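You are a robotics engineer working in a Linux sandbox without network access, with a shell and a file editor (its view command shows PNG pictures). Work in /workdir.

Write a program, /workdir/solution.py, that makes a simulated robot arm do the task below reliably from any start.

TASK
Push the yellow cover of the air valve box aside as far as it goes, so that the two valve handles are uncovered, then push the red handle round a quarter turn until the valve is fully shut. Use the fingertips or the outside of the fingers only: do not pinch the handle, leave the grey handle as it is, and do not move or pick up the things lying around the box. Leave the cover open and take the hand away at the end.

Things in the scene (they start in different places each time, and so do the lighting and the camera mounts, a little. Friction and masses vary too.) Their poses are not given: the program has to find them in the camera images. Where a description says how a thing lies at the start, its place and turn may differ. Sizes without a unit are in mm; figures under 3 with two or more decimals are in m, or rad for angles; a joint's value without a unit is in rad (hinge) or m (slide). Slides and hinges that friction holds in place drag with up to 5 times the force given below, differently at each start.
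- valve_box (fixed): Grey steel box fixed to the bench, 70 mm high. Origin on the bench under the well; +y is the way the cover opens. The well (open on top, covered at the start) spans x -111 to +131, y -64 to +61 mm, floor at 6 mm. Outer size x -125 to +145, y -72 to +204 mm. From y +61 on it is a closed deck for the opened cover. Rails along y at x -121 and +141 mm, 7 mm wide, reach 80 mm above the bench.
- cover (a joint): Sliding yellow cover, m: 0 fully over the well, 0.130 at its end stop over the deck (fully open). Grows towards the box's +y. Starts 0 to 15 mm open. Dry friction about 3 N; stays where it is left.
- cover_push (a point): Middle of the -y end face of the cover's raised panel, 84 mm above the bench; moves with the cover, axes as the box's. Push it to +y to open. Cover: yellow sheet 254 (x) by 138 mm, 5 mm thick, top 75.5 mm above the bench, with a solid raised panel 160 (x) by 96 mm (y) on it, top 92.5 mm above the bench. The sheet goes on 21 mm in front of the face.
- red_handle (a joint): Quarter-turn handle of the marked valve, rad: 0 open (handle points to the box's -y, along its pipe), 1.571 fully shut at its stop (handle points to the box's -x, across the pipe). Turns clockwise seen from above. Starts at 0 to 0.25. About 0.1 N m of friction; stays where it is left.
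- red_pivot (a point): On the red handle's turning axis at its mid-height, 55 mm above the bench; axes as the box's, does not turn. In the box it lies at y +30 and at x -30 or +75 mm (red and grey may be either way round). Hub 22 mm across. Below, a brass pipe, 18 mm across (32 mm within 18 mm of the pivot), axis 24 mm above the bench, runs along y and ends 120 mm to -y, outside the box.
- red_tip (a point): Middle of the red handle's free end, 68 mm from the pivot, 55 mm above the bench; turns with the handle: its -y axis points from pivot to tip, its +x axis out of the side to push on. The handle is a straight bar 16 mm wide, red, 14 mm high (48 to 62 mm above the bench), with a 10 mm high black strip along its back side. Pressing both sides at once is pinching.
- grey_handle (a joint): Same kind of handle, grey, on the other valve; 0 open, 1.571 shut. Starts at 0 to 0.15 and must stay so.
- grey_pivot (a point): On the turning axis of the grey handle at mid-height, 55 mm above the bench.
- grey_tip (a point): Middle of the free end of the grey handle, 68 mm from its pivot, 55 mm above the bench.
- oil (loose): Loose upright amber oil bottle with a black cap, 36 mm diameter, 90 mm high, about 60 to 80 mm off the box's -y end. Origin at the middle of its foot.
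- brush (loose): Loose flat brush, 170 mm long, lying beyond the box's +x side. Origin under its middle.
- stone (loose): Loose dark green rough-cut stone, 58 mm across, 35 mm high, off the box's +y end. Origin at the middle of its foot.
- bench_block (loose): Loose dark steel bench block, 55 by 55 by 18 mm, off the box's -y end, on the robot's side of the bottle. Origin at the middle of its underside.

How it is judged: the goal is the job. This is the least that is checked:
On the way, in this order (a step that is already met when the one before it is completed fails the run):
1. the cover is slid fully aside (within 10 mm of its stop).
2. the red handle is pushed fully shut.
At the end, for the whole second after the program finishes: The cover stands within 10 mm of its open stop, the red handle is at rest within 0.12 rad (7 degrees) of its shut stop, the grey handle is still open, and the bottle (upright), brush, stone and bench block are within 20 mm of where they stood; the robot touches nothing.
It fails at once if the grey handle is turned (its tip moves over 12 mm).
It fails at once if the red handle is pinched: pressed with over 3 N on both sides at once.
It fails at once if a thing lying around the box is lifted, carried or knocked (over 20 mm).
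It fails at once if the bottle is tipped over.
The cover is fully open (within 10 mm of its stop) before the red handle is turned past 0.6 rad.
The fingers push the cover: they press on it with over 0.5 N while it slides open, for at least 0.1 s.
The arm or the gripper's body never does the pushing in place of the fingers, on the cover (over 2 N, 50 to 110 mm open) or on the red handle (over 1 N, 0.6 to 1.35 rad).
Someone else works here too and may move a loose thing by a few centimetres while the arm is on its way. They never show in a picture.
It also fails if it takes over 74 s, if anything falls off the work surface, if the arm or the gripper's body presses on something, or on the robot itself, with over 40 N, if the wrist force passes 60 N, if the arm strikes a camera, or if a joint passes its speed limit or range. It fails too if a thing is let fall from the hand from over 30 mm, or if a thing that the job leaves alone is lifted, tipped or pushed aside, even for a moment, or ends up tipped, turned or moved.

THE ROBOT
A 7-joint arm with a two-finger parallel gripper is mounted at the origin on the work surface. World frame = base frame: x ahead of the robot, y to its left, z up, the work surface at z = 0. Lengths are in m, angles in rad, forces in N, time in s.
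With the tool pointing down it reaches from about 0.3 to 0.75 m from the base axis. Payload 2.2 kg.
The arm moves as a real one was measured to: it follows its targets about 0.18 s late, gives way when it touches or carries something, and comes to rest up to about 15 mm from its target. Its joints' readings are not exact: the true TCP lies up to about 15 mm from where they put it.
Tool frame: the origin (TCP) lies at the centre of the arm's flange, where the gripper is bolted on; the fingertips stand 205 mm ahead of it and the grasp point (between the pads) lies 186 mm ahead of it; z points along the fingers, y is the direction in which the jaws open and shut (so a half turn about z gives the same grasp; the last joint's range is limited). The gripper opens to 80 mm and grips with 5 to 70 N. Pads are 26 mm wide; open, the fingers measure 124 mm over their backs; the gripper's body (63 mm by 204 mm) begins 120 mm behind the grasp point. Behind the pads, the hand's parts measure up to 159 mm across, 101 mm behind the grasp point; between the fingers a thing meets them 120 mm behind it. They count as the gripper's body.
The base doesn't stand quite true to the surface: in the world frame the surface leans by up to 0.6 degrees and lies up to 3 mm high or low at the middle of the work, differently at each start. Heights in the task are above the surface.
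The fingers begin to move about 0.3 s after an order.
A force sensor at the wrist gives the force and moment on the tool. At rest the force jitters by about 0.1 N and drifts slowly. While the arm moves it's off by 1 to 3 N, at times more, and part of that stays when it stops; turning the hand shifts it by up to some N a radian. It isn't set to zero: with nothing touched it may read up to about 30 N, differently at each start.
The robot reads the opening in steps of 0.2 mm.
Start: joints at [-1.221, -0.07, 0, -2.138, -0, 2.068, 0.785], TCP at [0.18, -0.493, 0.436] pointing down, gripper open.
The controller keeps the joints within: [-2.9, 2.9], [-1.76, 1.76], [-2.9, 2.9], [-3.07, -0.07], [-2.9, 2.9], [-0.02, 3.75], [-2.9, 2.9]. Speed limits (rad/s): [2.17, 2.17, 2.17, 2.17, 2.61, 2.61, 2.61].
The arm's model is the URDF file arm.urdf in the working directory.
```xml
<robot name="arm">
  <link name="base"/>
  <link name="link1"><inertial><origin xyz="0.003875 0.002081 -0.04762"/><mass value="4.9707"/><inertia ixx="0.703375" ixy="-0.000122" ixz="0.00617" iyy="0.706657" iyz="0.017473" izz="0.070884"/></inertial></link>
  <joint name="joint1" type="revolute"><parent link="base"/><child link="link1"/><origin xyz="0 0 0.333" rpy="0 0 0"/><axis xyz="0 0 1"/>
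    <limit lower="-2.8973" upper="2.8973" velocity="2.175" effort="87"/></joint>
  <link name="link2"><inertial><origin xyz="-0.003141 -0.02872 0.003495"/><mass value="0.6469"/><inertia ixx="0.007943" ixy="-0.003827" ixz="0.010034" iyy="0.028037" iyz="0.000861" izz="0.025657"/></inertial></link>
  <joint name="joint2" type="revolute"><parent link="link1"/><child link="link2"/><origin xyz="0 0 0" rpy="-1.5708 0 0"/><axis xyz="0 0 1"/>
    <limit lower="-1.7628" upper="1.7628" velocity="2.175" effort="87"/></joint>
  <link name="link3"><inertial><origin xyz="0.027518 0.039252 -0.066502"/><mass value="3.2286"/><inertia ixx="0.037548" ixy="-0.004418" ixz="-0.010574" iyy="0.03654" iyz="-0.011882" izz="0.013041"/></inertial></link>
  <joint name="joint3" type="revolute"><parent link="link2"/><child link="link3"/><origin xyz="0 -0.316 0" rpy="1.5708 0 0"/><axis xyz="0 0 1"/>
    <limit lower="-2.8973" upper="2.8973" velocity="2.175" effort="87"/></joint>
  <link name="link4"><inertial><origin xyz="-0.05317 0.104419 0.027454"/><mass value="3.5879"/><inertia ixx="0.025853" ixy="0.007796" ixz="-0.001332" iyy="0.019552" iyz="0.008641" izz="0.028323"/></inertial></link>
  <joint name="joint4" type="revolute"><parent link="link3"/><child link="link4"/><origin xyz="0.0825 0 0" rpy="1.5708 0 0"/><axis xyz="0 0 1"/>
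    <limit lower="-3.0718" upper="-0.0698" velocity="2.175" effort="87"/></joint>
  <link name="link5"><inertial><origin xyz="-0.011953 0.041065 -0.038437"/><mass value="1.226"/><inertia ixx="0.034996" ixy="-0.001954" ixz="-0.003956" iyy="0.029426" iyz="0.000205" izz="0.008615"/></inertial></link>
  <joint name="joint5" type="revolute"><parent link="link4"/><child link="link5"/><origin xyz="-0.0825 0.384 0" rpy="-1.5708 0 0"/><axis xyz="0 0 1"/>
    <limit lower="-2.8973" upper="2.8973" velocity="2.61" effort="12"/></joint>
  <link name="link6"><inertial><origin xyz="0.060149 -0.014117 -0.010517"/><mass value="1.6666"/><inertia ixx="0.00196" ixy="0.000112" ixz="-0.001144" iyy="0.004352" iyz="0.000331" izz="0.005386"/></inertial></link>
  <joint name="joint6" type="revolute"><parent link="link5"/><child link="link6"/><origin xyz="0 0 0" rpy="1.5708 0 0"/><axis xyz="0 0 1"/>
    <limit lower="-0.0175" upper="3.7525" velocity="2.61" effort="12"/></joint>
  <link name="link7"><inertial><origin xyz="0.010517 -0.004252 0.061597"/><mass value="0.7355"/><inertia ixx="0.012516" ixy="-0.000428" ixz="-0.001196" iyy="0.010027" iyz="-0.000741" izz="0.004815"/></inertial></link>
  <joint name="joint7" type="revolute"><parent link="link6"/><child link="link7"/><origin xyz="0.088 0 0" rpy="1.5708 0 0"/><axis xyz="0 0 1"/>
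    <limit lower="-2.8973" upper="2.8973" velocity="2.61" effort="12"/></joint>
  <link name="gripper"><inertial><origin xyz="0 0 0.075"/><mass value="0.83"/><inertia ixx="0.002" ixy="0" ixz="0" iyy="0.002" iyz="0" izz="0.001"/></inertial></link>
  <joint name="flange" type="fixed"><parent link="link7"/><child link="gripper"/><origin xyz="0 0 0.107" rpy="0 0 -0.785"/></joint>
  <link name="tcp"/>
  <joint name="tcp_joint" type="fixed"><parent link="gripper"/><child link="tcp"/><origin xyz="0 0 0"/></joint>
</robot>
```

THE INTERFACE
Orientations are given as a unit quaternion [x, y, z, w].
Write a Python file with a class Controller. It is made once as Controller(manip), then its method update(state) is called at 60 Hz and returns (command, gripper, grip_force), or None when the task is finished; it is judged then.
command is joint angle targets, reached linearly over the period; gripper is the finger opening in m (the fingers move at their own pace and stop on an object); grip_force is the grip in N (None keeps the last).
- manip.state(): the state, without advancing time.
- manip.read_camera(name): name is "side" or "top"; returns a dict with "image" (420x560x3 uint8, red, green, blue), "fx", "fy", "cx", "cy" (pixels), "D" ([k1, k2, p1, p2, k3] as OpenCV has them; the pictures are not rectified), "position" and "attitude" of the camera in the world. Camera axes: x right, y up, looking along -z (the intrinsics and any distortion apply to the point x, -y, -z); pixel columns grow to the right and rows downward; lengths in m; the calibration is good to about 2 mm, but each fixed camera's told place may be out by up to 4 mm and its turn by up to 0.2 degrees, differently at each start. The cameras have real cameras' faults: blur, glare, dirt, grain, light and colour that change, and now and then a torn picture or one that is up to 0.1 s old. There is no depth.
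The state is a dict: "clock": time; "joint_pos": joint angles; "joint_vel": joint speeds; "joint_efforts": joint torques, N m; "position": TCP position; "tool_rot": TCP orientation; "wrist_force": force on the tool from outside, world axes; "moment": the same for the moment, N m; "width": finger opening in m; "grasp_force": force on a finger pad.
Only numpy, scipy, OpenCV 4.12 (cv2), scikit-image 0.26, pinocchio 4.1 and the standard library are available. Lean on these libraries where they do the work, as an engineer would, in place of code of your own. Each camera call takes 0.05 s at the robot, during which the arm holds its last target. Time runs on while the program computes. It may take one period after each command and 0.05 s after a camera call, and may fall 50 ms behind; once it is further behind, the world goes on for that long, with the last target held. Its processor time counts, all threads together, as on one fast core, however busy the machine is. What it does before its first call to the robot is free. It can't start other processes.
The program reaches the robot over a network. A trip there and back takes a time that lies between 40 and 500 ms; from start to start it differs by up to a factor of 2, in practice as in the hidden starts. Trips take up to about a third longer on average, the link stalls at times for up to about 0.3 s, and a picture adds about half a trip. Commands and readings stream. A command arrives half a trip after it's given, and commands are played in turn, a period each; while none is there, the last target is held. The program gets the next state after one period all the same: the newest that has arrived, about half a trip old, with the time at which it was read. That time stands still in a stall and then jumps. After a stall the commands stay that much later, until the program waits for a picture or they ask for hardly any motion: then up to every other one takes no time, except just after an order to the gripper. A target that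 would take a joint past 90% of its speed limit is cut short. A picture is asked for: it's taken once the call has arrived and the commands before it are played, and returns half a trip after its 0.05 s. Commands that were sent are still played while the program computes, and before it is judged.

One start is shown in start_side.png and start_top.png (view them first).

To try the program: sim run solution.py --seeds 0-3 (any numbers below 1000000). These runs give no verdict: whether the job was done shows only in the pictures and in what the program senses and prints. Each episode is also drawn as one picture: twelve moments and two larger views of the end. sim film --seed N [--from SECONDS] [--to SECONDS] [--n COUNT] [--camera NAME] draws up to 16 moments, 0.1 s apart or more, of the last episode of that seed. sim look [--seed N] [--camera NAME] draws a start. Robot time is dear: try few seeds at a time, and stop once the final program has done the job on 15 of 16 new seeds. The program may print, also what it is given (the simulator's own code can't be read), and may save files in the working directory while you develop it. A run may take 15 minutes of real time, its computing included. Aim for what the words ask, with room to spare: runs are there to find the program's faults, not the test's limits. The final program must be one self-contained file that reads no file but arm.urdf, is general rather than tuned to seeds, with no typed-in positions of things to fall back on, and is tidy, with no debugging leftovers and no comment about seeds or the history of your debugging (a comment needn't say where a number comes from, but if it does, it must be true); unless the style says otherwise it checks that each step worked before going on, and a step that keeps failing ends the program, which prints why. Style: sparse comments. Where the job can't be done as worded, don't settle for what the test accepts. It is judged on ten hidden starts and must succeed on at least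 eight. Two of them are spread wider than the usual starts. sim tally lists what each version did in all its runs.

View /workdir/start_side.png

View /workdir/start_top.png

```bash
cd /workdir; ls -la; sim --help; sim run --help; sim look --help; sim film --help; nproc
```

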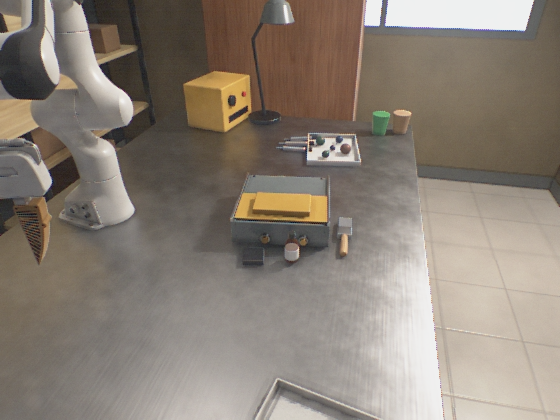

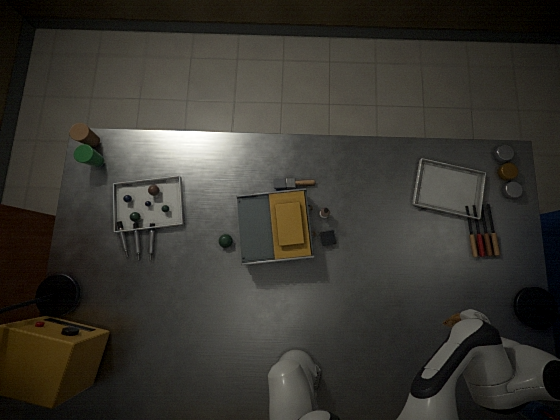

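```text
total 636
drwxr-xr-x  3 agent agent   4096 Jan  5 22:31 .
drwxr-xr-x 23 root  root    4096 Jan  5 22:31 ..
-rw-r--r--  1 agent agent   3563 Jan  1  1970 arm.urdf
drwxr-xr-x  2 agent agent   4096 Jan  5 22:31 pics
-rw-r--r--  1 agent agent 317365 Jan  1  1970 start_side.png
-rw-r--r--  1 agent agent 314281 Jan  1  1970 start_top.png
usage: sim [-h] {run,look,film,tally} ...

positional arguments:
  {run,look,film,tally}

options:
  -h, --help            show this help message and exit
usage: sim run [-h] [--seeds SEEDS] [--film] program

positional arguments:
  program

options:
  -h, --help     show this help message and exit
  --seeds SEEDS
  --film
usage: sim look [-h] [--seed SEED] [--camera CAMERA]

options:
  -h, --help       show this help message and exit
  --seed SEED
  --camera CAMERA
usage: sim film [-h] [--seed SEED] [--from START] [--to STOP] [--n N]
                [--camera CAMERA]

options:
  -h, --help       show this help message and exit
  --seed SEED
  --from START
  --to STOP
  --n N
  --camera CAMERA
4
```

```bash
cd /workdir; for s in 1 2 3 4; do sim look --seed $s; done; ls pics; python3 -c "
import cv2,numpy as np
a=cv2.imread('start_side.png');b=cv2.imread('start_top.png')
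f=lambda x:cv2.resize(x,None,fx=5,fy=5,interpolation=cv2.INTER_CUBIC)
cv2.imwrite('z.png',np.hstack([f(a[140:280,0:70]),f(a[150:290,220:370]),f(b[155:295,205:355])]))"
```

View /workdir/z.png

```text
picture: /workdir/pics/look_1.png
picture: /workdir/pics/look_2.png
picture: /workdir/pics/look_3.png
picture: /workdir/pics/look_4.png
look_1.png
look_2.png
look_3.png
look_4.png
```

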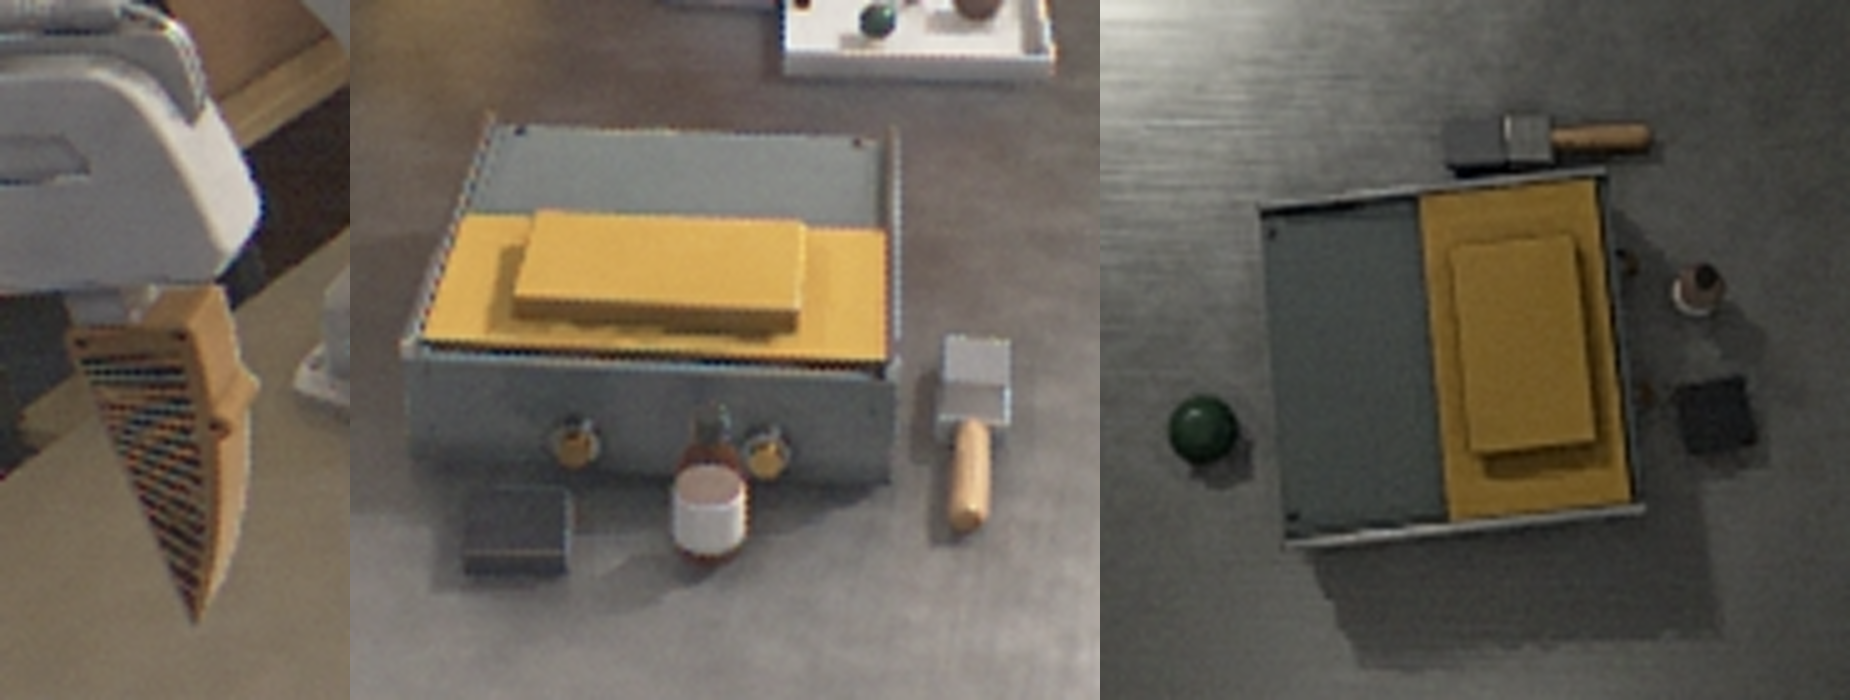

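```bash
cd /workdir; for s in 5 6 7 8 9 10 11 12; do sim look --seed $s >/dev/null; done; python3 -c "
import cv2,numpy as np
I=[cv2.imread(f'pics/look_{i}.png') for i in range(1,13)];print(I[0].shape)
g=np.vstack([np.hstack(I[i:i+2]) for i in range(0,12,2)])
cv2.imwrite('z.png',cv2.resize(g,None,fx=.8,fy=.8,interpolation=cv2.INTER_AREA))"
```

View /workdir/z.png

```text
(420, 560, 3)
```

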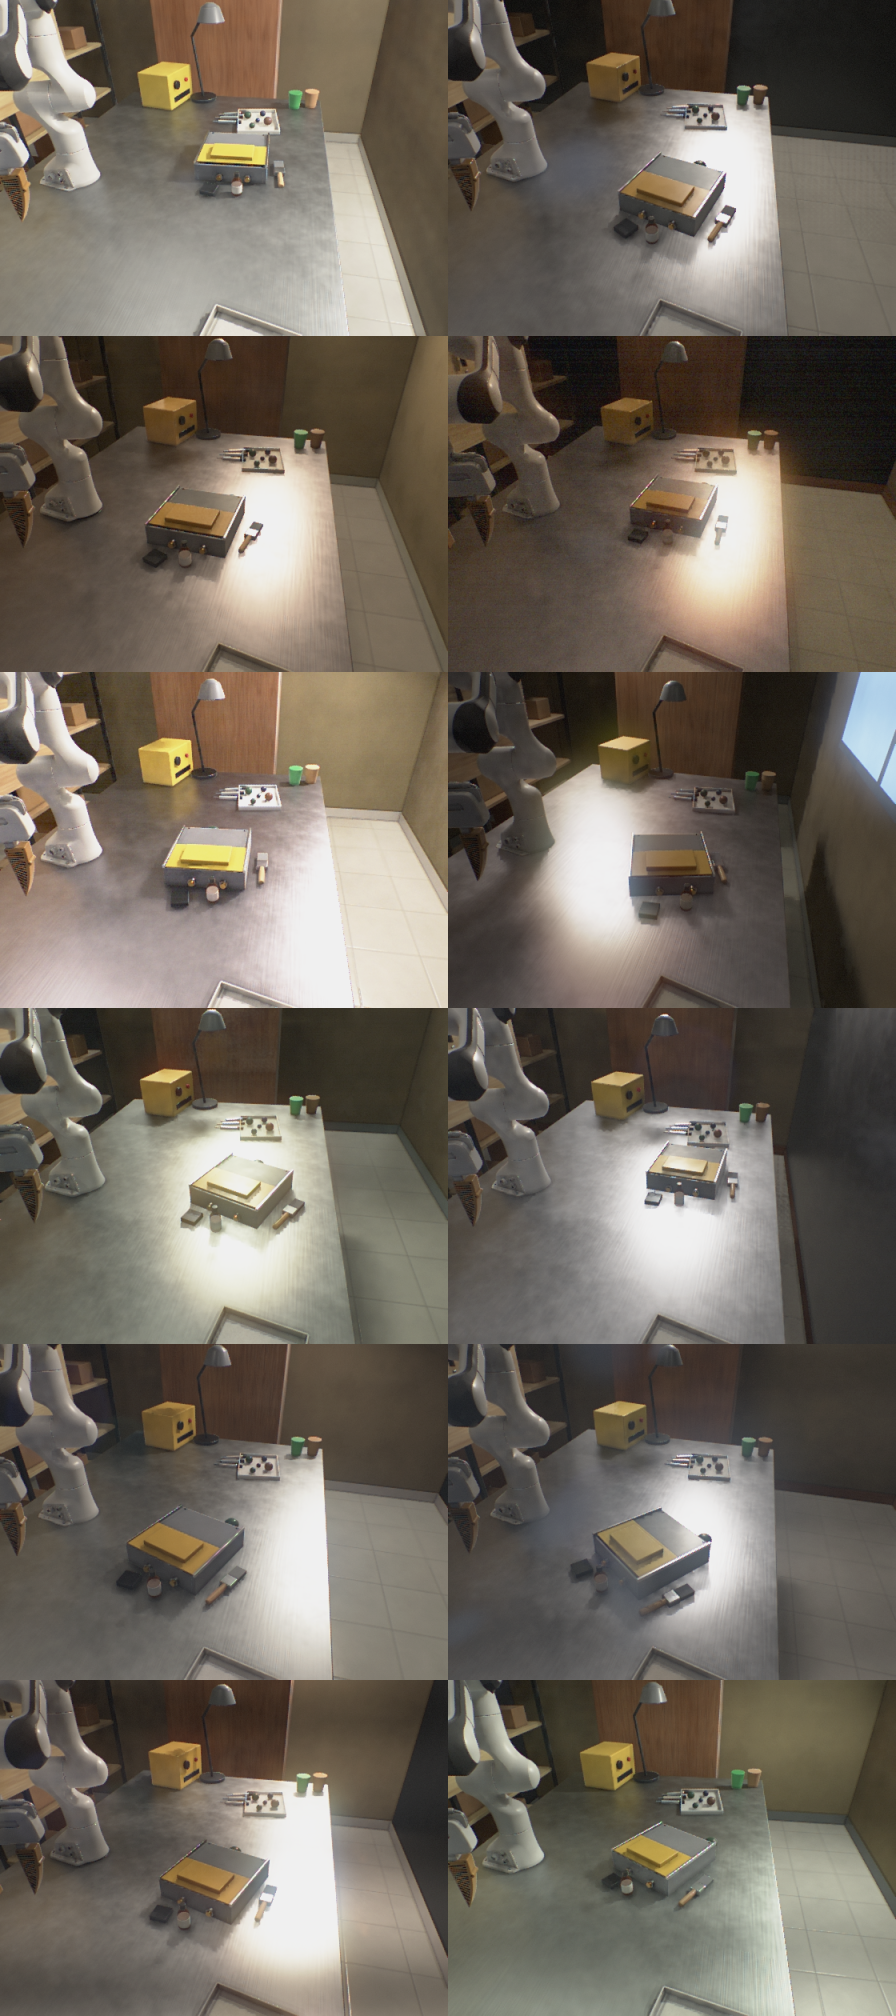

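```bash
cd /workdir; mkdir -p looks; for s in $(seq 1 24); do sim look --seed $s --camera top >/dev/null; cp pics/look_$s*.png looks/ 2>/dev/null; done; ls pics|head -50; python3 -c "
import cv2,numpy as np,glob
I=[cv2.imread(sorted(glob.glob(f'pics/look_{i}.png')+glob.glob(f'pics/look_{i}_*.png'))[-1])[120:380,130:430] for i in range(1,25)]
g=np.vstack([np.hstack(I[i:i+6]) for i in range(0,24,6)])
cv2.imwrite('z.png',g)"
```

View /workdir/z.png

```text
look_1.png
look_10.png
look_11.png
look_12.png
look_13.png
look_14.png
look_15.png
look_16.png
look_17.png
look_18.png
look_19.png
look_2.png
look_20.png
look_21.png
look_22.png
look_23.png
look_24.png
look_25.png
look_26.png
look_27.png
look_28.png
look_29.png
look_3.png
look_30.png
look_31.png
look_32.png
look_33.png
look_34.png
look_35.png
look_36.png
look_4.png
look_5.png
look_6.png
look_7.png
look_8.png
look_9.png
```

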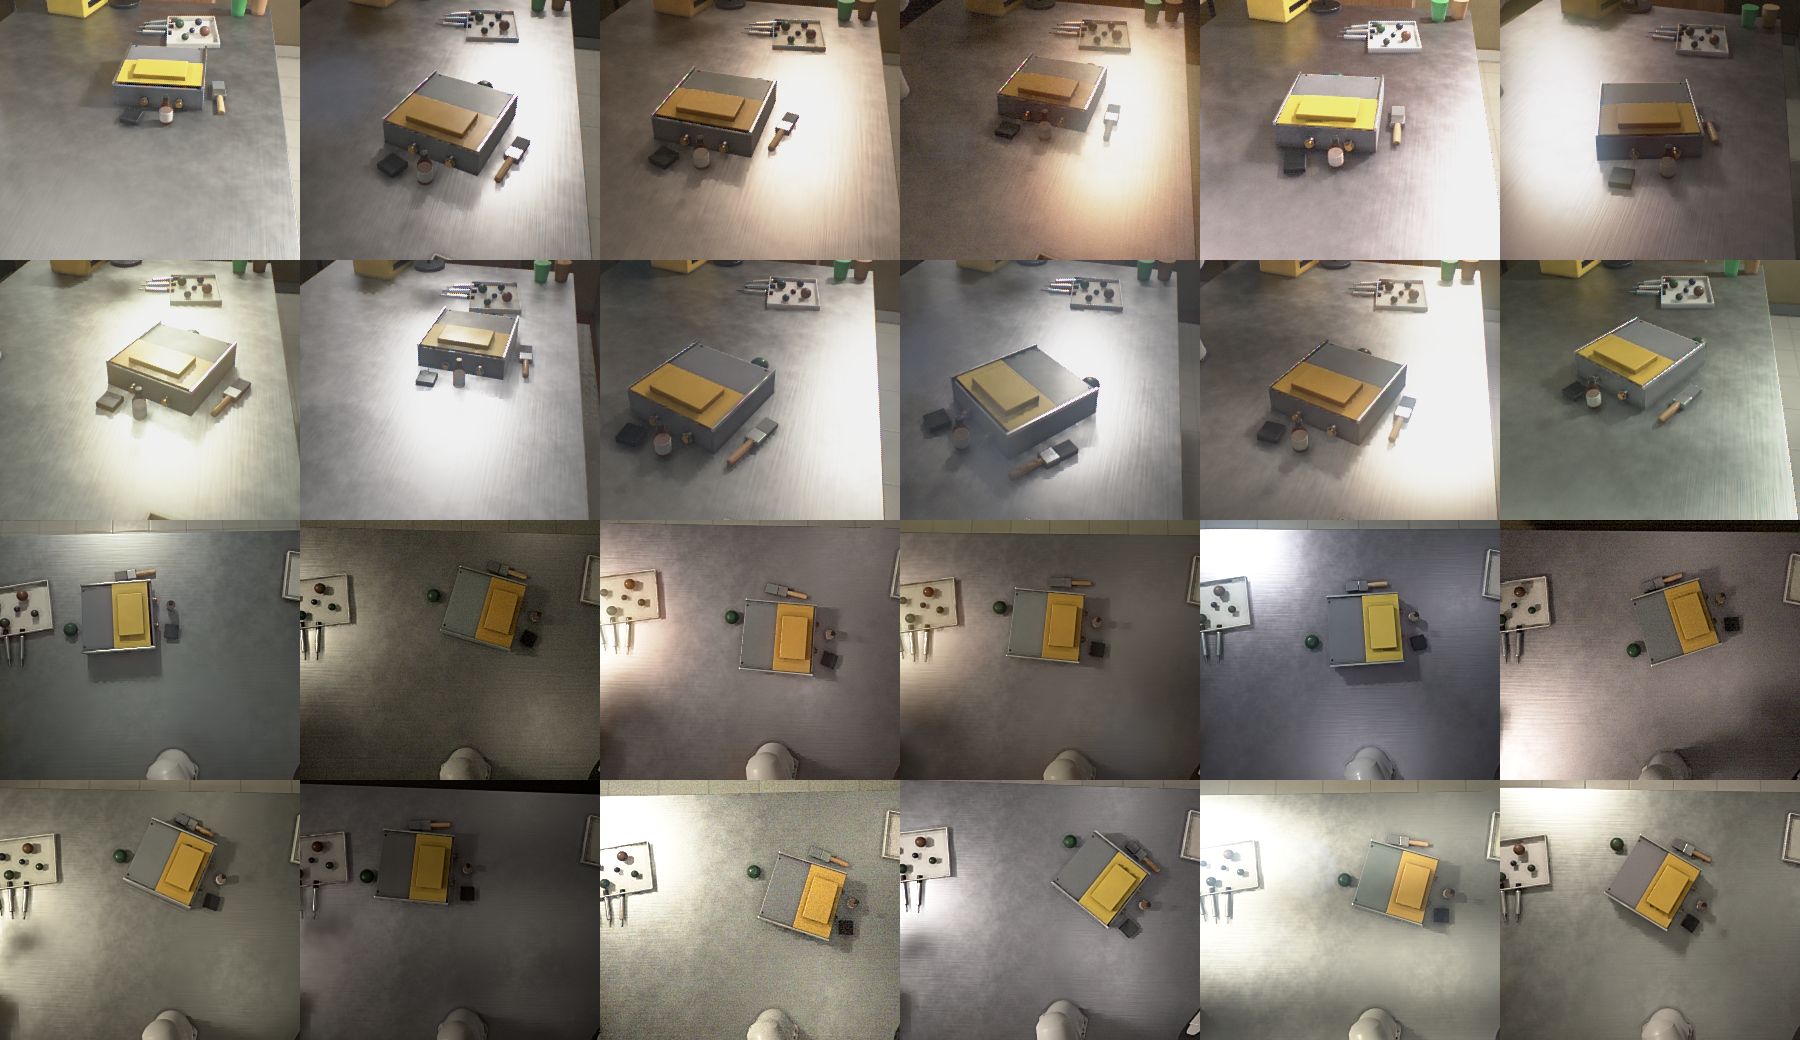

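```bash
cd /workdir; rm -rf looks; mkdir -p dev; cat > dev/exp0.py <<'E'
import numpy as np, pinocchio as pin, pickle
from scipy.spatial.transform import Rotation as Ro
DT=1/60
class Controller:
    def __init__(s,manip):
        s.m=pin.buildModelFromUrdf('arm.urdf');s.d=s.m.createData();s.f=s.m.getFrameId('tcp')
        s.manip=manip;s.g=s.run();s.log=[];s.pics=[]
    def fk(s,q):
        pin.framesForwardKinematics(s.m,s.d,q);return s.d.oMf[s.f].copy()
    def ik(s,p,yaw):
        R=Ro.from_euler('xz',[np.pi,yaw]).as_matrix()
        for _ in range(3):
            T=s.fk(s.q);J=pin.computeFrameJacobian(s.m,s.d,s.q,s.f,pin.LOCAL_WORLD_ALIGNED)
            e=np.r_[p+[0,0,.205]-T.translation,pin.log3(R@T.rotation.T)]
            i=[0,1,3,4,5,6];s.q[i]+=np.linalg.solve(J[:,i],e)
    def move(s,p,yaw,T,w=1):
        p0,y0=s.p,s.yaw;p=np.array(p);n=int(T*60)
        for i in range(1,n+1):
            u=i/n;u=u**3*(10-15*u+6*u*u);s.p=p0+(p-p0)*u;s.yaw=y0+(yaw-y0)*u;s.ik(s.p,s.yaw);yield
        for i in range(int(w*60)):yield
    def pic(s):
        s.pics.append((s.s,s.manip.read_camera('top'),s.manip.read_camera('side')))
    def run(s):
        s.q=np.array(s.s['joint_pos']);T=s.fk(s.q);print(T,s.s)
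        s.p=T.translation-[0,0,.205];s.yaw=np.arctan2(T.rotation[1,0],T.rotation[0,0])
        s.pic();yield
        yield from s.move([.45,-.45,.2],-1.57,1.5);s.pic()
        yield from s.move([.45,-.45,.2],0,1.5);s.pic()
        yield from s.move([.5,0,.15],0,2);s.pic()
        yield from s.move([.5,0,.13],0,1.5,.5)
        yield from s.move([.52,0,.13],0,1.5,.5)
        yield from s.move([.52,0.02,.13],0,1.5,.5)
        pickle.dump((s.log,s.pics),open('dev/e0.pkl','wb'))
    def update(s,st):
        s.s=st
        try: next(s.g)
        except StopIteration: return None
        s.log.append((st,s.q.copy(),s.p.copy()))
        return s.q.copy(),0.,40
E
sim run dev/exp0.py --seeds 0; python3 -c "
import pickle,numpy as np,cv2
L,P=pickle.load(open('dev/e0.pkl','rb'))
for c in P[0][1:]:print({k:v for k,v in c.items() if k!='image'})
cv2.imwrite('z.png',np.vstack([np.hstack([p[k]['image'][...,::-1] for p in P[1:]]) for k in (1,2)]))
import matplotlib"
```

View /workdir/z.png

```text
seed 0: ran (17.72 s)
  peaks (forces smoothed over 0.04 s; joint_speed as a share of its limit): {'wrist_N': 1.25, 'joint_speed': 0.68}
  printed:
      R =
        0.342749    -0.939427  0.000587634
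       -0.939426    -0.342749  -0.00160055
      0.00170501 -3.45126e-06    -0.999999
      p =  0.179949 -0.493198  0.437348
     {'clock': 0.0, 'joint_pos': array([-1.22100287e+00, -7.14206318e-02,  5.35444230e-05, -2.13739880e+00,
           -7.41361587e-08,  2.06768318e+00,  7.85005714e-01]), 'joint_vel': array([-6.72014771e-04,  4.77917365e-04, -5.29863148e-04,  2.75134244e-04,
            3.76418506e-04,  2.28790756e-05, -5.88203054e-05]), 'joint_efforts': array([ -0.12101409, -27.34738606,  -0.10187952,  22.4069315 ,
             0.55231591,   2.32102889,   0.22576518]), 'position': array([ 0.17994632, -0.49319845,  0.43734848]), 'tool_rot': array([ 8.19374042e-01, -5.73258626e-01,  6.97411474e-04,  4.90295433e-04]), 'wrist_force': array([ 2.58495768,  4.94865217, -8.28773949]), 'moment': array([ 0.15518934, -0.00928204,  0.04173135]), 'grasp_force': 0.0, 'width': 0.080456}
seed 0 drawn, picture: /workdir/pics/film_1_0.png
1 run
{'fx': 303.81750000000005, 'fy': 303.81750000000005, 'cx': 294.9816666666666, 'cy': 212.74916666666667, 'D': array([0., 0., 0., 0., 0.]), 'position': array([0.37583686, 0.00854824, 1.20377455]), 'attitude': array([-0.06388065,  0.06169231,  0.70649388, -0.70212515])}
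{'fx': 404.2675, 'fy': 404.39000000000004, 'cx': 282.69666666666666, 'cy': 211.36083333333335, 'D': array([ 5.900e-03, -4.444e-02, -1.500e-04, -7.000e-05,  3.001e-02]), 'position': array([ 0.78115912, -0.94025647,  0.66817766]), 'attitude': array([0.48977408, 0.04775111, 0.0953947 , 0.86529823])}
Traceback (most recent call last):
  File "<string>", line 6, in <module>
    import matplotlib
ModuleNotFoundError: No module named 'matplotlib'
```

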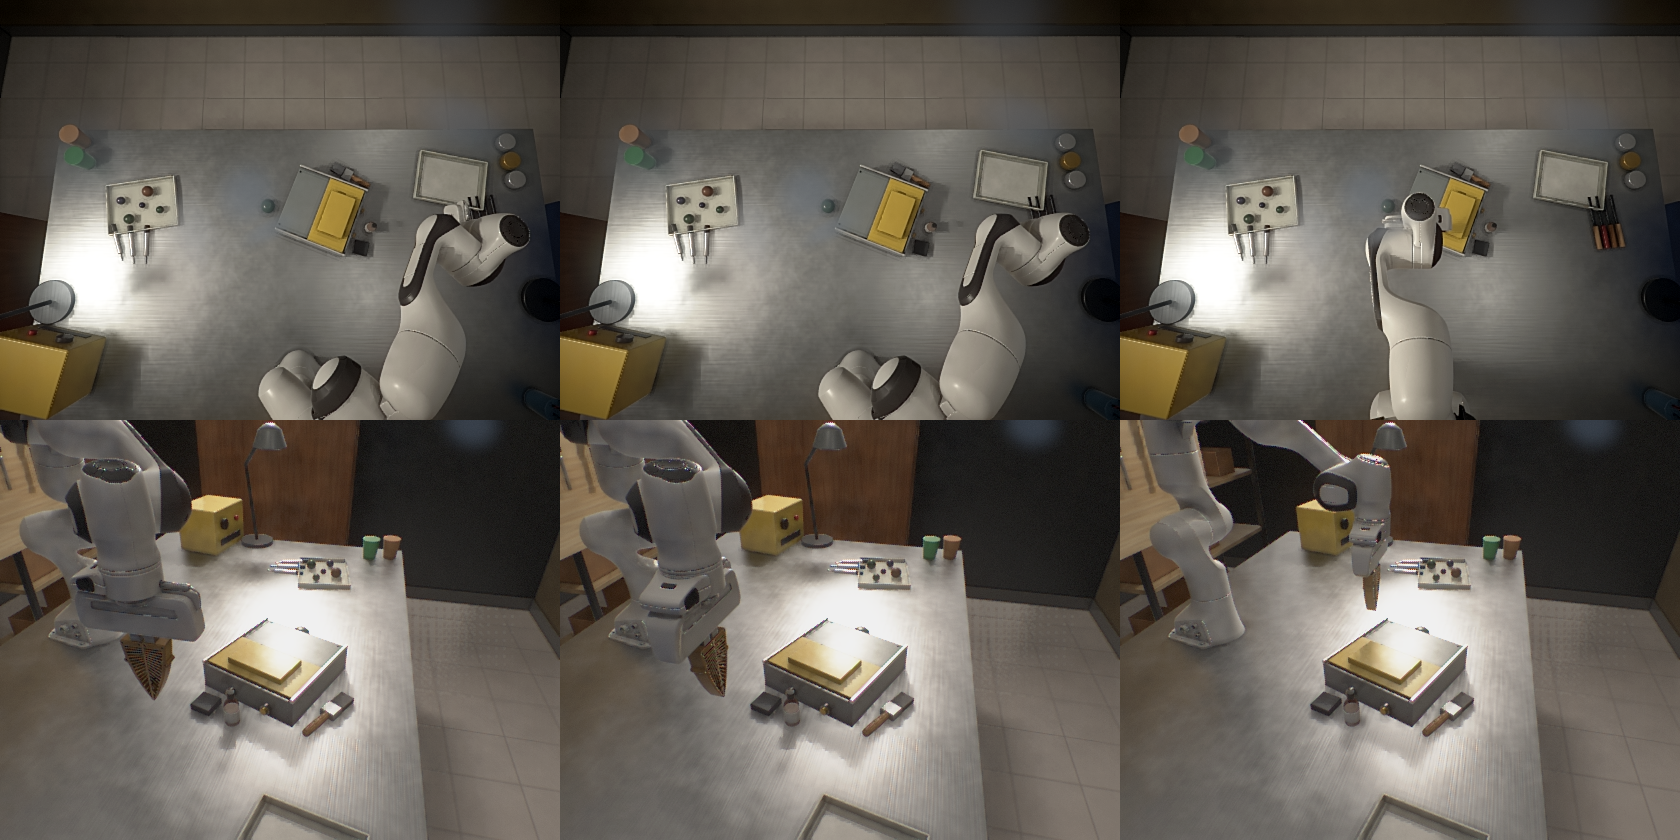

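```bash
cd /workdir; cat > dev/a0.py <<'E'
import pickle,numpy as np,cv2
from scipy.spatial.transform import Rotation as Ro
np.set_printoptions(precision=1,suppress=True,linewidth=200)
L,P=pickle.load(open('dev/e0.pkl','rb'))
def proj(c,X):
    R=Ro.from_quat(c['attitude']).as_matrix()*[1,-1,-1]
    Y=(np.array(X)-c['position'])@R
    return cv2.projectPoints(Y,np.zeros(3),np.zeros(3),np.array([[c['fx'],0,c['cx']],[0,c['fy'],c['cy']],[0,0,1]]),c['D'])[0][:,0]
out=[]
for k,ax in ((1,1),(2,0),(3,0)):
    s,_,c=P[k];R=Ro.from_quat(s['tool_rot']).as_matrix()
    a,z=np.meshgrid(np.arange(-60,60,.2),np.arange(70,230,.2))
    X=s['position']+(a.reshape(-1,1)*R[:,ax]+z.reshape(-1,1)*R[:,2])/1000
    uv=proj(c,X).reshape(*a.shape,2).astype('f4')
    im=cv2.remap(c['image'][...,::-1],uv,None,cv2.INTER_CUBIC);im[::50,::2]=255;im[::2,::50]=255;out.append(im)
cv2.imwrite('z.png',np.hstack(out))
for i in range(0,len(L),12):
    s,q,p=L[i];t=s['position']+Ro.from_quat(s['tool_rot']).apply([0,0,.205])
    print(i,round(s['clock'],2),p*1000,(t-p)*1000,(s['joint_pos']-q)*1000,s['wrist_force'],s['moment']*10)
E
python3 dev/a0.py
```

View /workdir/z.png

```text
0 0.0 [ 179.9 -493.2  232.3] [ 0.1 -0.3  0. ] [0. 0. 0. 0. 0. 0. 0.] [ 2.6  4.9 -8.3] [ 1.6 -0.1  0.4]
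12 0.73 [ 185.1 -492.4  231.7] [-5.1 -1.2  0.6] [ -9.8  -4.   -0.   -3.4   0.    1.1 -16.5] [ 2.5  5.  -8.3] [ 1.6 -0.   0.5]
24 0.93 [ 212.9 -487.9  228.4] [-32.8  -5.6   3.9] [ -61.5  -25.5    0.1  -19.7    0.    -4.  -104.1] [ 2.4  4.9 -8.6] [1.5 0.1 0.4]
36 1.12 [ 265.7 -479.5  222.1] [-80.8 -12.3  10.3] [-146.6  -77.6    0.3  -65.5    0.   -10.3 -255.1] [ 1.   5.1 -8.3] [1.1 1.2 0.5]
48 1.32 [ 331.8 -468.9  214.2] [-118.4  -12.1   16.4] [-201.1 -156.     3.  -148.1    0.    -8.  -358.2] [-0.   5.3 -8.7] [1.6 1.4 0.5]
60 1.53 [ 393.3 -459.1  206.8] [-122.9   -8.4   18.2] [-192.5 -207.5    8.6 -219.1    0.    13.8 -358.6] [ 1.   6.1 -9. ] [1.6 0.5 0.5]
72 1.73 [ 434.4 -452.5  201.9] [-98.2  -2.3  15.1] [-140.1 -199.1   11.5 -228.9    0.    33.  -277.8] [ 4.2  6.4 -8.3] [ 1.9 -0.7  0.5]
84 1.93 [ 449.3 -450.1  200.1] [-53.6   4.3   8.3] [ -70.8 -133.7   11.9 -166.4    0.    40.5 -154. ] [ 5.1  5.3 -7.8] [ 2.2 -1.4  0.5]
96 2.13 [ 450. -450.  200.] [-15.5   7.9   1.2] [-20.9 -61.4  11.9 -87.    0.   37.4 -55.2] [ 3.1  5.4 -7.9] [ 2.3 -1.8  0.5]
108 2.33 [ 450. -450.  200.] [-2.8  7.2 -1.3] [ -7.3 -28.8  11.9 -47.2   0.   27.9 -20.2] [ 3.3  5.6 -8.3] [ 2.  -1.2  0.4]
120 2.53 [ 450. -450.  200.] [-2.1  5.3 -0. ] [ -7.3 -23.8  10.7 -36.4   0.   21.6 -14.5] [ 2.   4.9 -8.2] [ 1.9 -0.5  0.5]
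132 2.73 [ 450. -450.  200.] [-2.   5.1  0.7] [ -7.3 -23.8  10.5 -34.5   0.   19.7 -13.4] [ 2.7  5.1 -8.6] [ 1.9 -0.5  0.5]
144 2.93 [ 450. -450.  200.] [-2.   5.1  0.7] [ -7.3 -23.8  10.5 -34.4   0.   19.6 -13.2] [ 2.8  5.  -8.5] [ 2.  -0.5  0.5]
156 3.7 [ 450. -450.  200.] [-2.   5.1  0.7] [ -7.3 -23.8  10.5 -34.4   0.   19.6  -8.9] [ 2.7  5.1 -8.5] [ 1.9 -0.5  0.5]
168 3.9 [ 450. -450.  200.] [-2.   5.1  0.7] [ -7.3 -23.8  10.5 -34.4   0.   19.6  77.8] [ 2.8  4.9 -8.6] [ 2.  -0.5  0.5]
180 4.11 [ 450. -450.  200.] [-2.   5.1  0.7] [ -7.2 -23.8  10.5 -34.4   0.   19.6 315.1] [ 2.9  5.  -8.3] [ 1.9 -0.4  0.2]
192 4.31 [ 450. -450.  200.] [-1.6  5.5  0.7] [ -6.4 -23.8  10.5 -34.4   0.   19.5 574.6] [ 2.8  5.2 -8.7] [ 2.  -0.3  0.3]
204 4.51 [ 450. -450.  200.] [-1.4  5.8  0.7] [ -5.8 -23.8  10.5 -34.4   0.   19.5 709.7] [ 3.   5.2 -9.1] [ 1.7 -0.1  0.2]
216 4.71 [ 450. -450.  200.] [-1.3  5.7  0.8] [ -5.7 -23.8  10.5 -34.2   0.   19.5 673.5] [ 1.7  3.9 -7.8] [1.4 0.2 0.3]
228 4.91 [ 450. -450.  200.] [-1.2  5.6  1. ] [ -5.7 -23.8  10.5 -33.9   0.   19.5 482.3] [ 3.3  4.5 -8. ] [1.  0.3 0.3]
240 5.1 [ 450. -450.  200.] [-1.1  5.6  1.1] [ -5.7 -23.8  10.5 -33.6   0.   19.5 233. ] [ 0.8  5.1 -9.6] [0.7 0.3 0.3]
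252 5.31 [ 450. -450.  200.] [-1.1  5.5  1.1] [ -5.7 -23.8  10.5 -33.5   0.   19.5  81. ] [ 2.3  4.3 -9. ] [0.6 0.2 0.1]
264 5.5 [ 450. -450.  200.] [-1.1  5.5  1.1] [ -5.7 -23.8  10.5 -33.5   0.   19.5  41.4] [ 1.6  4.6 -8.4] [ 0.5  0.2 -0. ]
276 5.71 [ 450. -450.  200.] [-1.1  5.5  1.1] [ -5.7 -23.8  10.5 -33.5   0.   19.5  32.4] [ 2.1  4.6 -8.2] [ 0.5  0.3 -0.1]
288 5.91 [ 450. -450.  200.] [-1.1  5.5  1.1] [ -5.7 -23.8  10.5 -33.5   0.   19.5  30.7] [ 1.9  4.9 -8.4] [ 0.5  0.3 -0.1]
300 6.11 [ 450. -450.  200.] [-1.1  5.5  1.1] [ -5.7 -23.8  10.5 -33.5   0.   19.5  30.4] [ 2.   4.7 -8.3] [ 0.5  0.3 -0. ]
312 6.87 [ 450.4 -446.1  199.6] [-1.5  1.7  1.6] [-10.5 -16.7  10.5 -22.2   0.   15.2  25.5] [ 1.9  4.8 -8.4] [ 0.5  0.3 -0.1]
324 7.08 [ 452.9 -423.9  197.1] [ -3.9 -20.5   4. ] [-38.7  22.6  10.5  40.4   0.   -8.   -2.7] [ 1.9  4.7 -8.3] [ 0.4  0.4 -0. ]
336 7.28 [ 458.2 -376.6  191.8] [ -6.3 -64.9   9.3] [-96.5  98.1  10.5 159.1   0.  -51.3 -67.1] [ 1.4  3.9 -8.6] [-0.3  0.6 -0.1]
348 7.46 [ 465.9 -307.2  184.1] [  -6.8 -116.3   12.5] [-172.9  183.    10.5  282.7    0.  -101.9 -166.6] [ 1.5  5.  -8. ] [-1.2  0.3 -0. ]
360 7.67 [ 475. -225.  175.] [  -4.  -145.2   13.8] [-234.8  206.    10.7  310.3    0.  -119.  -241. ] [ 0.2  3.5 -8.8] [-1.3 -0.1 -0. ]
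372 7.88 [ 484.1 -142.8  165.9] [  -0.6 -151.9   16.3] [-274.1  167.6   13.2  259.8    0.  -110.  -284.1] [ 2.5  5.9 -6.7] [-0.7 -0.4 -0. ]
384 8.07 [491.8 -73.4 158.2] [   0.9 -133.7   15.5] [-266.8   98.    17.   167.9   -0.   -88.7 -277.7] [ 1.7  6.6 -8.6] [ 0.4 -0.7 -0.1]
396 8.28 [497.1 -26.1 152.9] [  0.8 -97.6  11.6] [-210.2   39.3   19.3   84.9    0.   -63.2 -220.5] [ 2.7  5.2 -8.5] [ 1.3 -0.6 -0.1]
408 8.47 [499.6  -3.9 150.4] [  1.3 -53.8   6.3] [-126.2   15.1   19.5   40.2    0.   -40.9 -135.1] [ 0.3  5.  -7.5] [ 1.8 -0.6 -0.2]
420 8.68 [500.   0. 150.] [  2.3 -16.3   2.6] [-51.6  13.2  19.5  26.7   0.  -27.1 -57.1] [ 2.3  4.8 -9.4] [ 2.  -0.6 -0.1]
432 8.88 [500.   0. 150.] [2.7 0.1 2. ] [-19.   13.2  19.5  24.5   0.  -22.9 -20.1] [ 1.7  5.2 -8.9] [ 1.6 -0.5 -0.2]
444 9.07 [500.   0. 150.] [2.8 0.6 2. ] [-16.3  13.2  17.6  24.4   0.  -22.5 -14.8] [ 1.8  4.4 -8. ] [ 0.7 -0.4 -0.2]
456 9.28 [500.   0. 150.] [ 2.8 -0.6  2. ] [-16.3  13.2  15.2  24.4   0.  -22.5 -14.8] [ 1.9  4.7 -8. ] [ 0.6 -0.5 -0.1]
468 9.45 [500.   0. 150.] [ 2.8 -0.6  2. ] [-16.3  13.2  15.2  24.4   0.  -22.5 -14.8] [ 2.   4.7 -8.3] [ 0.7 -0.5 -0.1]
480 9.65 [500.   0. 150.] [ 2.8 -0.6  2. ] [-16.3  13.2  15.2  24.4   0.  -22.5 -14.8] [ 1.9  4.6 -8.1] [ 0.7 -0.5 -0.1]
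492 10.43 [500.    0.  149.6] [ 2.8 -0.6  2.4] [-16.3  12.6  15.2  24.8   0.  -23.5 -14.8] [ 1.9  4.6 -8.2] [ 0.7 -0.5 -0.1]
504 10.62 [500.    0.  147.6] [ 2.8 -0.6  4.4] [-16.3   9.4  15.2  27.    0.  -28.8 -14.8] [ 1.9  4.7 -8.1] [ 0.8 -0.5 -0.2]
516 10.83 [500.    0.  143.7] [ 2.8 -0.6  8. ] [-16.3   3.2  15.2  29.9   0.  -37.4 -14.8] [ 1.8  4.5 -8.2] [ 0.7 -0.5 -0.1]
528 11.03 [500.    0.  138.8] [ 2.2 -0.6 11.4] [-16.3  -4.8  15.2  30.    0.  -44.4 -14.8] [ 2.1  4.4 -8. ] [ 0.7 -0.5 -0.1]
540 11.22 [500.    0.  134.2] [ 1.2 -0.6 13.3] [-16.3 -12.3  15.2  26.4   0.  -46.7 -14.8] [ 1.9  4.9 -8.1] [ 0.7 -0.3 -0.1]
552 11.42 [500.    0.  131.2] [ 0.5 -0.6 12.6] [-16.3 -14.3  15.2  21.6   0.  -42.9 -14.8] [ 1.8  4.1 -8.9] [ 0.8 -0.3 -0.1]
564 11.62 [500.    0.  130.1] [ 0.4 -0.6  9.1] [-16.3  -9.1  15.2  17.6   0.  -33.7 -14.8] [ 1.7  4.5 -7.7] [ 0.7 -0.4 -0.1]
576 11.82 [500.   0. 130.] [ 0.4 -0.6  6. ] [-16.3  -3.6  15.2  15.4   0.  -26.4 -14.8] [ 1.7  4.6 -8. ] [ 0.7 -0.4 -0.1]
588 12.03 [500.   0. 130.] [ 0.5 -0.6  5.1] [-16.3  -1.8  15.2  14.8   0.  -24.  -14.8] [ 2.2  4.6 -8.3] [ 0.8 -0.5 -0.1]
600 12.23 [500.   0. 130.] [ 0.6 -0.6  5.1] [-16.3  -1.8  15.2  14.8   0.  -23.8 -14.8] [ 2.2  4.9 -8.3] [ 0.7 -0.5 -0.1]
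612 12.43 [500.4   0.  130. ] [ 0.2 -0.6  5.1] [-16.3  -2.8  15.2  13.5   0.  -23.6 -14.8] [ 2.   4.9 -8.2] [ 0.8 -0.4 -0.1]
624 12.63 [502.4   0.  130. ] [-1.8 -0.6  5.1] [-16.3  -8.4  15.2   6.6   0.  -22.2 -14.8] [ 2.   4.9 -8. ] [ 0.7 -0.4 -0.1]
636 12.83 [506.3   0.  130. ] [-5.6 -0.6  5.1] [-16.3 -19.1  15.2  -6.7   0.  -19.1 -14.8] [ 2.   4.8 -8. ] [ 0.8 -0.5 -0.1]
648 13.03 [511.2   0.  130. ] [-10.   -0.6   4.6] [-16.3 -31.   15.2 -23.5   0.  -13.3 -14.8] [ 2.2  4.6 -8. ] [ 0.7 -0.4 -0.1]
660 13.23 [515.8   0.  130. ] [-13.8  -0.6   3.4] [-16.3 -40.1  15.2 -39.1   0.   -5.4 -14.8] [ 2.1  4.8 -8.3] [ 0.8 -0.4 -0.1]
672 13.43 [518.8   0.  130. ] [-15.1  -0.6   2.5] [-16.3 -42.7  15.2 -45.4   0.   -0.7 -14.8] [ 1.9  5.1 -7.8] [ 0.8 -0.1 -0.1]
684 13.63 [519.9   0.  130. ] [-11.7  -0.5   2.6] [-16.3 -35.1  15.2 -36.4   0.    0.1 -14.8] [ 1.6  4.8 -8.5] [ 0.7 -0.3 -0.1]
696 13.82 [520.   0. 130.] [-8.4 -0.5  2.3] [-16.3 -26.6  15.2 -26.9   0.    0.2 -14.8] [ 1.6  4.6 -8.3] [ 0.7 -0.3 -0.1]
708 14.03 [520.   0. 130.] [-6.9 -0.5  2. ] [-16.3 -22.   15.2 -22.2   0.    0.2 -14.8] [ 1.7  5.  -8.1] [ 0.9 -0.2 -0.1]
720 14.22 [520.   0. 130.] [-6.7 -0.5  2. ] [-16.3 -21.4  15.2 -21.5   0.    0.2 -14.8] [ 1.8  5.  -8.2] [ 0.8 -0.2 -0.1]
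732 14.43 [520.    0.4 130. ] [-6.7 -0.9  2. ] [-17.  -21.4  15.2 -21.4   0.    0.2 -15.5] [ 1.8  4.7 -8.4] [ 0.8 -0.2 -0.1]
744 14.63 [520.    2.4 130. ] [-6.7 -2.9  2. ] [-20.9 -21.4  15.2 -21.5   0.    0.2 -19.4] [ 1.7  4.7 -8.2] [ 0.7 -0.2 -0. ]
756 14.82 [520.    6.3 130. ] [-6.7 -6.6  2. ] [-27.9 -21.5  15.2 -21.6   0.    0.2 -26.6] [ 1.7  4.8 -8. ] [ 0.7 -0.2 -0.1]
768 15.03 [520.   11.2 130. ] [-6.7 -9.2  2. ] [-32.9 -21.8  15.2 -21.8   0.    0.3 -31.9] [ 1.6  4.4 -8.4] [ 0.6 -0.2 -0.1]
780 15.23 [520.   15.8 130. ] [-6.7 -9.3  2. ] [-33.1 -22.1  15.2 -22.2   0.    0.4 -32.5] [ 2.2  4.7 -8.5] [ 0.7 -0.3 -0.1]
792 15.42 [520.   18.8 130. ] [-6.7 -7.8  2.1] [-30.  -22.3  15.2 -22.4   0.    0.4 -29.6] [ 1.7  4.3 -7.8] [ 0.8 -0.2 -0.1]
804 15.62 [520.   19.9 130. ] [-6.7 -4.5  2.1] [-23.5 -22.2  15.2 -22.3   0.    0.5 -23.3] [ 2.8  4.5 -7.9] [ 0.8 -0.3 -0.1]
816 15.82 [520.  20. 130.] [-6.7 -1.8  2.1] [-18.4 -22.   15.2 -22.    0.    0.5 -18. ] [ 2.1  4.8 -8.2] [ 0.8 -0.2 -0.1]
828 16.01 [520.  20. 130.] [-6.7 -1.   2.1] [-16.7 -21.8  15.2 -21.8   0.    0.5 -16. ] [ 1.9  4.9 -8.2] [ 0.9 -0.3 -0.1]
840 16.23 [520.  20. 130.] [-6.6 -1.   2. ] [-16.7 -21.7  15.2 -21.8   0.    0.5 -15.8] [ 2.   4.8 -8.3] [ 0.8 -0.3 -0.2]
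```

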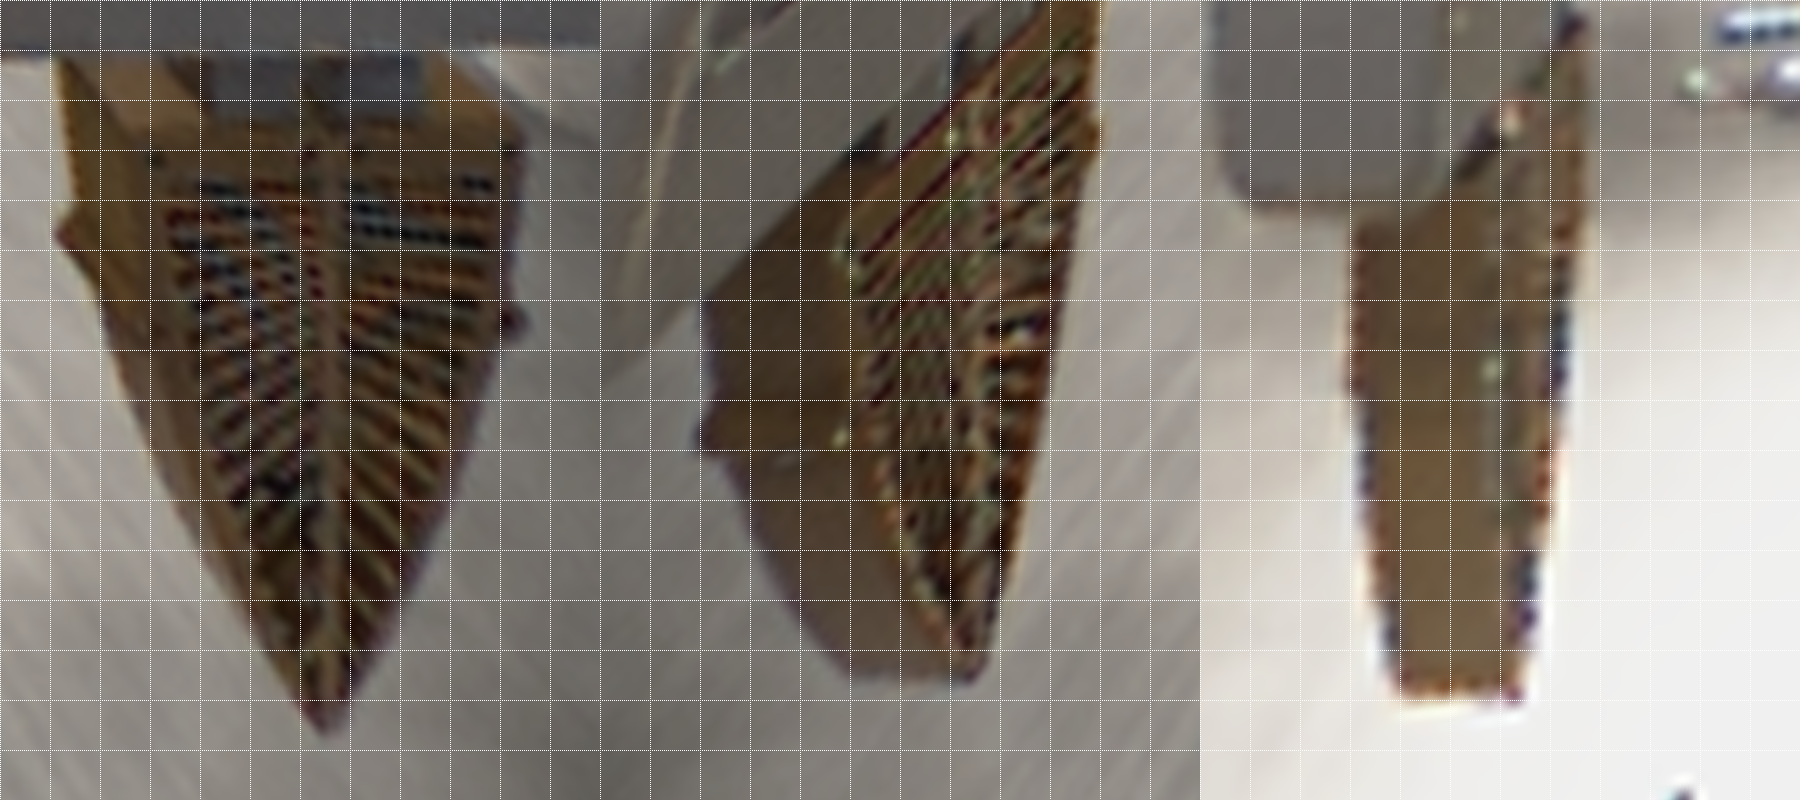

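```bash
cd /workdir; cat > dev/a1.py <<'E'
import pickle,numpy as np,pinocchio as pin
np.set_printoptions(precision=2,suppress=True,linewidth=200)
L,P=pickle.load(open('dev/e0.pkl','rb'))
m=pin.buildModelFromUrdf('arm.urdf');d=m.createData();f=m.getFrameId('tcp')
for i in (144,300,480,600,720,840):
    s,q,p=L[i];e=q-s['joint_pos'];J=pin.computeFrameJacobian(m,d,s['joint_pos'],f,pin.LOCAL_WORLD_ALIGNED)
    print(i,'eff-g',np.mean([l[0]['joint_efforts'] for l in L[i-8:i]],0)-pin.computeGeneralizedGravity(m,d,s['joint_pos']),J@e*1000)
    for kx in (400,750):print('   ',kx,(np.diag([40,30,50,25,35,25,10])+J.T@np.diag([kx]*3+[15]*3)@J)@e)
print(np.diff([l[0]['clock'] for l in L[:200]])*60)
E
python3 dev/a1.py
```

```text
144 eff-g [-0.52  1.19 -1.24  1.12  0.03 -0.41  0.54] [  3.74  -6.05  -0.62   4.63   8.06 -16.04]
    400 [-0.37  1.21 -1.16  1.19  0.04 -0.35  0.37]
    750 [-0.73  1.52 -1.5   1.6   0.01 -0.11  0.37]
300 eff-g [-0.17  1.3  -0.85  1.04 -0.29 -0.39 -0.55] [ 2.91 -6.61 -1.06  4.85  8.89 25.92]
    400 [-0.05  1.32 -0.78  1.06 -0.27 -0.39 -0.69]
    750 [-0.63  1.73 -1.33  1.38 -0.32 -0.17 -0.69]
480 eff-g [ 0.36 -0.19 -1.   -1.55  0.13  0.4   0.53] [ -5.08   0.54  -1.96   0.09 -11.22 -13.66]
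    400 [ 0.55 -0.22 -0.85 -1.38  0.14  0.44  0.35]
    750 [ 0.65  0.09 -0.76 -2.2   0.14  0.19  0.35]
600 eff-g [ 0.38  0.99 -1.   -1.54  0.13  0.39  0.52] [ -2.01   0.54  -5.1    0.11  -7.23 -13.67]
    400 [ 0.55  0.96 -0.85 -1.38  0.15  0.44  0.35]
    750 [ 0.65  1.85 -0.76 -2.35  0.15  0.21  0.35]
720 eff-g [ 0.38  1.04 -1.    0.89  0.13  0.15  0.5 ] [  6.74   0.55  -1.9   -0.01   0.11 -13.66]
    400 [ 0.56  1.04 -0.85  1.05  0.14  0.22  0.35]
    750 [ 0.66  1.39 -0.75  1.5   0.15  0.41  0.35]
840 eff-g [ 0.43  1.11 -0.96  0.88  0.12  0.1   0.56] [  6.75   1.03  -1.97  -0.02   0.45 -14.24]
    400 [ 0.61  1.07 -0.81  1.04  0.15  0.2   0.37]
    750 [ 0.75  1.44 -0.67  1.49  0.16  0.4   0.37]
[32.5  1.5  0.5  1.   1.5  1.   0.5  1.   1.   1.   1.5  1.   1.   1.   1.   0.5  1.   1.5  1.   1.   0.5  1.   1.5  1.   0.5  1.   1.5  0.5  1.   1.   1.   1.5  1.   1.   1.   0.   1.   2.   0.5
  0.5  1.   2.   0.   1.   1.   2.   1.   0.5  0.5  1.   2.   1.   1.   0.5  1.   1.5  1.   1.   1.   1.   0.5  1.   1.5  1.   0.5  1.   1.5  0.5  0.5  1.   2.   1.   1.   1.   1.   1.   1.   1.
  1.   1.   1.   1.   1.   1.   0.5  1.   1.5  1.   1.   1.   1.   1.   1.   1.   1.   1.   0.5  0.5  1.   2.   1.   1.   1.   1.   1.   0.5  1.   1.   1.   1.   0.5  2.   1.   1.   1.   1.   1.
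  1.   1.   1.   1.   1.   1.   1.   1.   1.   1.   1.   1.   0.5  1.   1.5  1.   1.   1.   1.   0.5  1.   1.   1.5  0.5  1.   1.5  1.   1.   1.   1.   1.   1.   1.   1.  35.5  1.   1.   0.5  1.
  1.5  1.   1.   1.   1.   1.   0.5  1.   1.5  1.   1.   0.5  0.5  2.   1.   1.   1.   0.5  1.   1.5  1.   1.   1.   1.   1.   1.   0.5  1.   1.5  1.   1.   1.   1.   0.5  1.   1.5  1.   1.   1.
  1.   0.5  1.   1.5]
```

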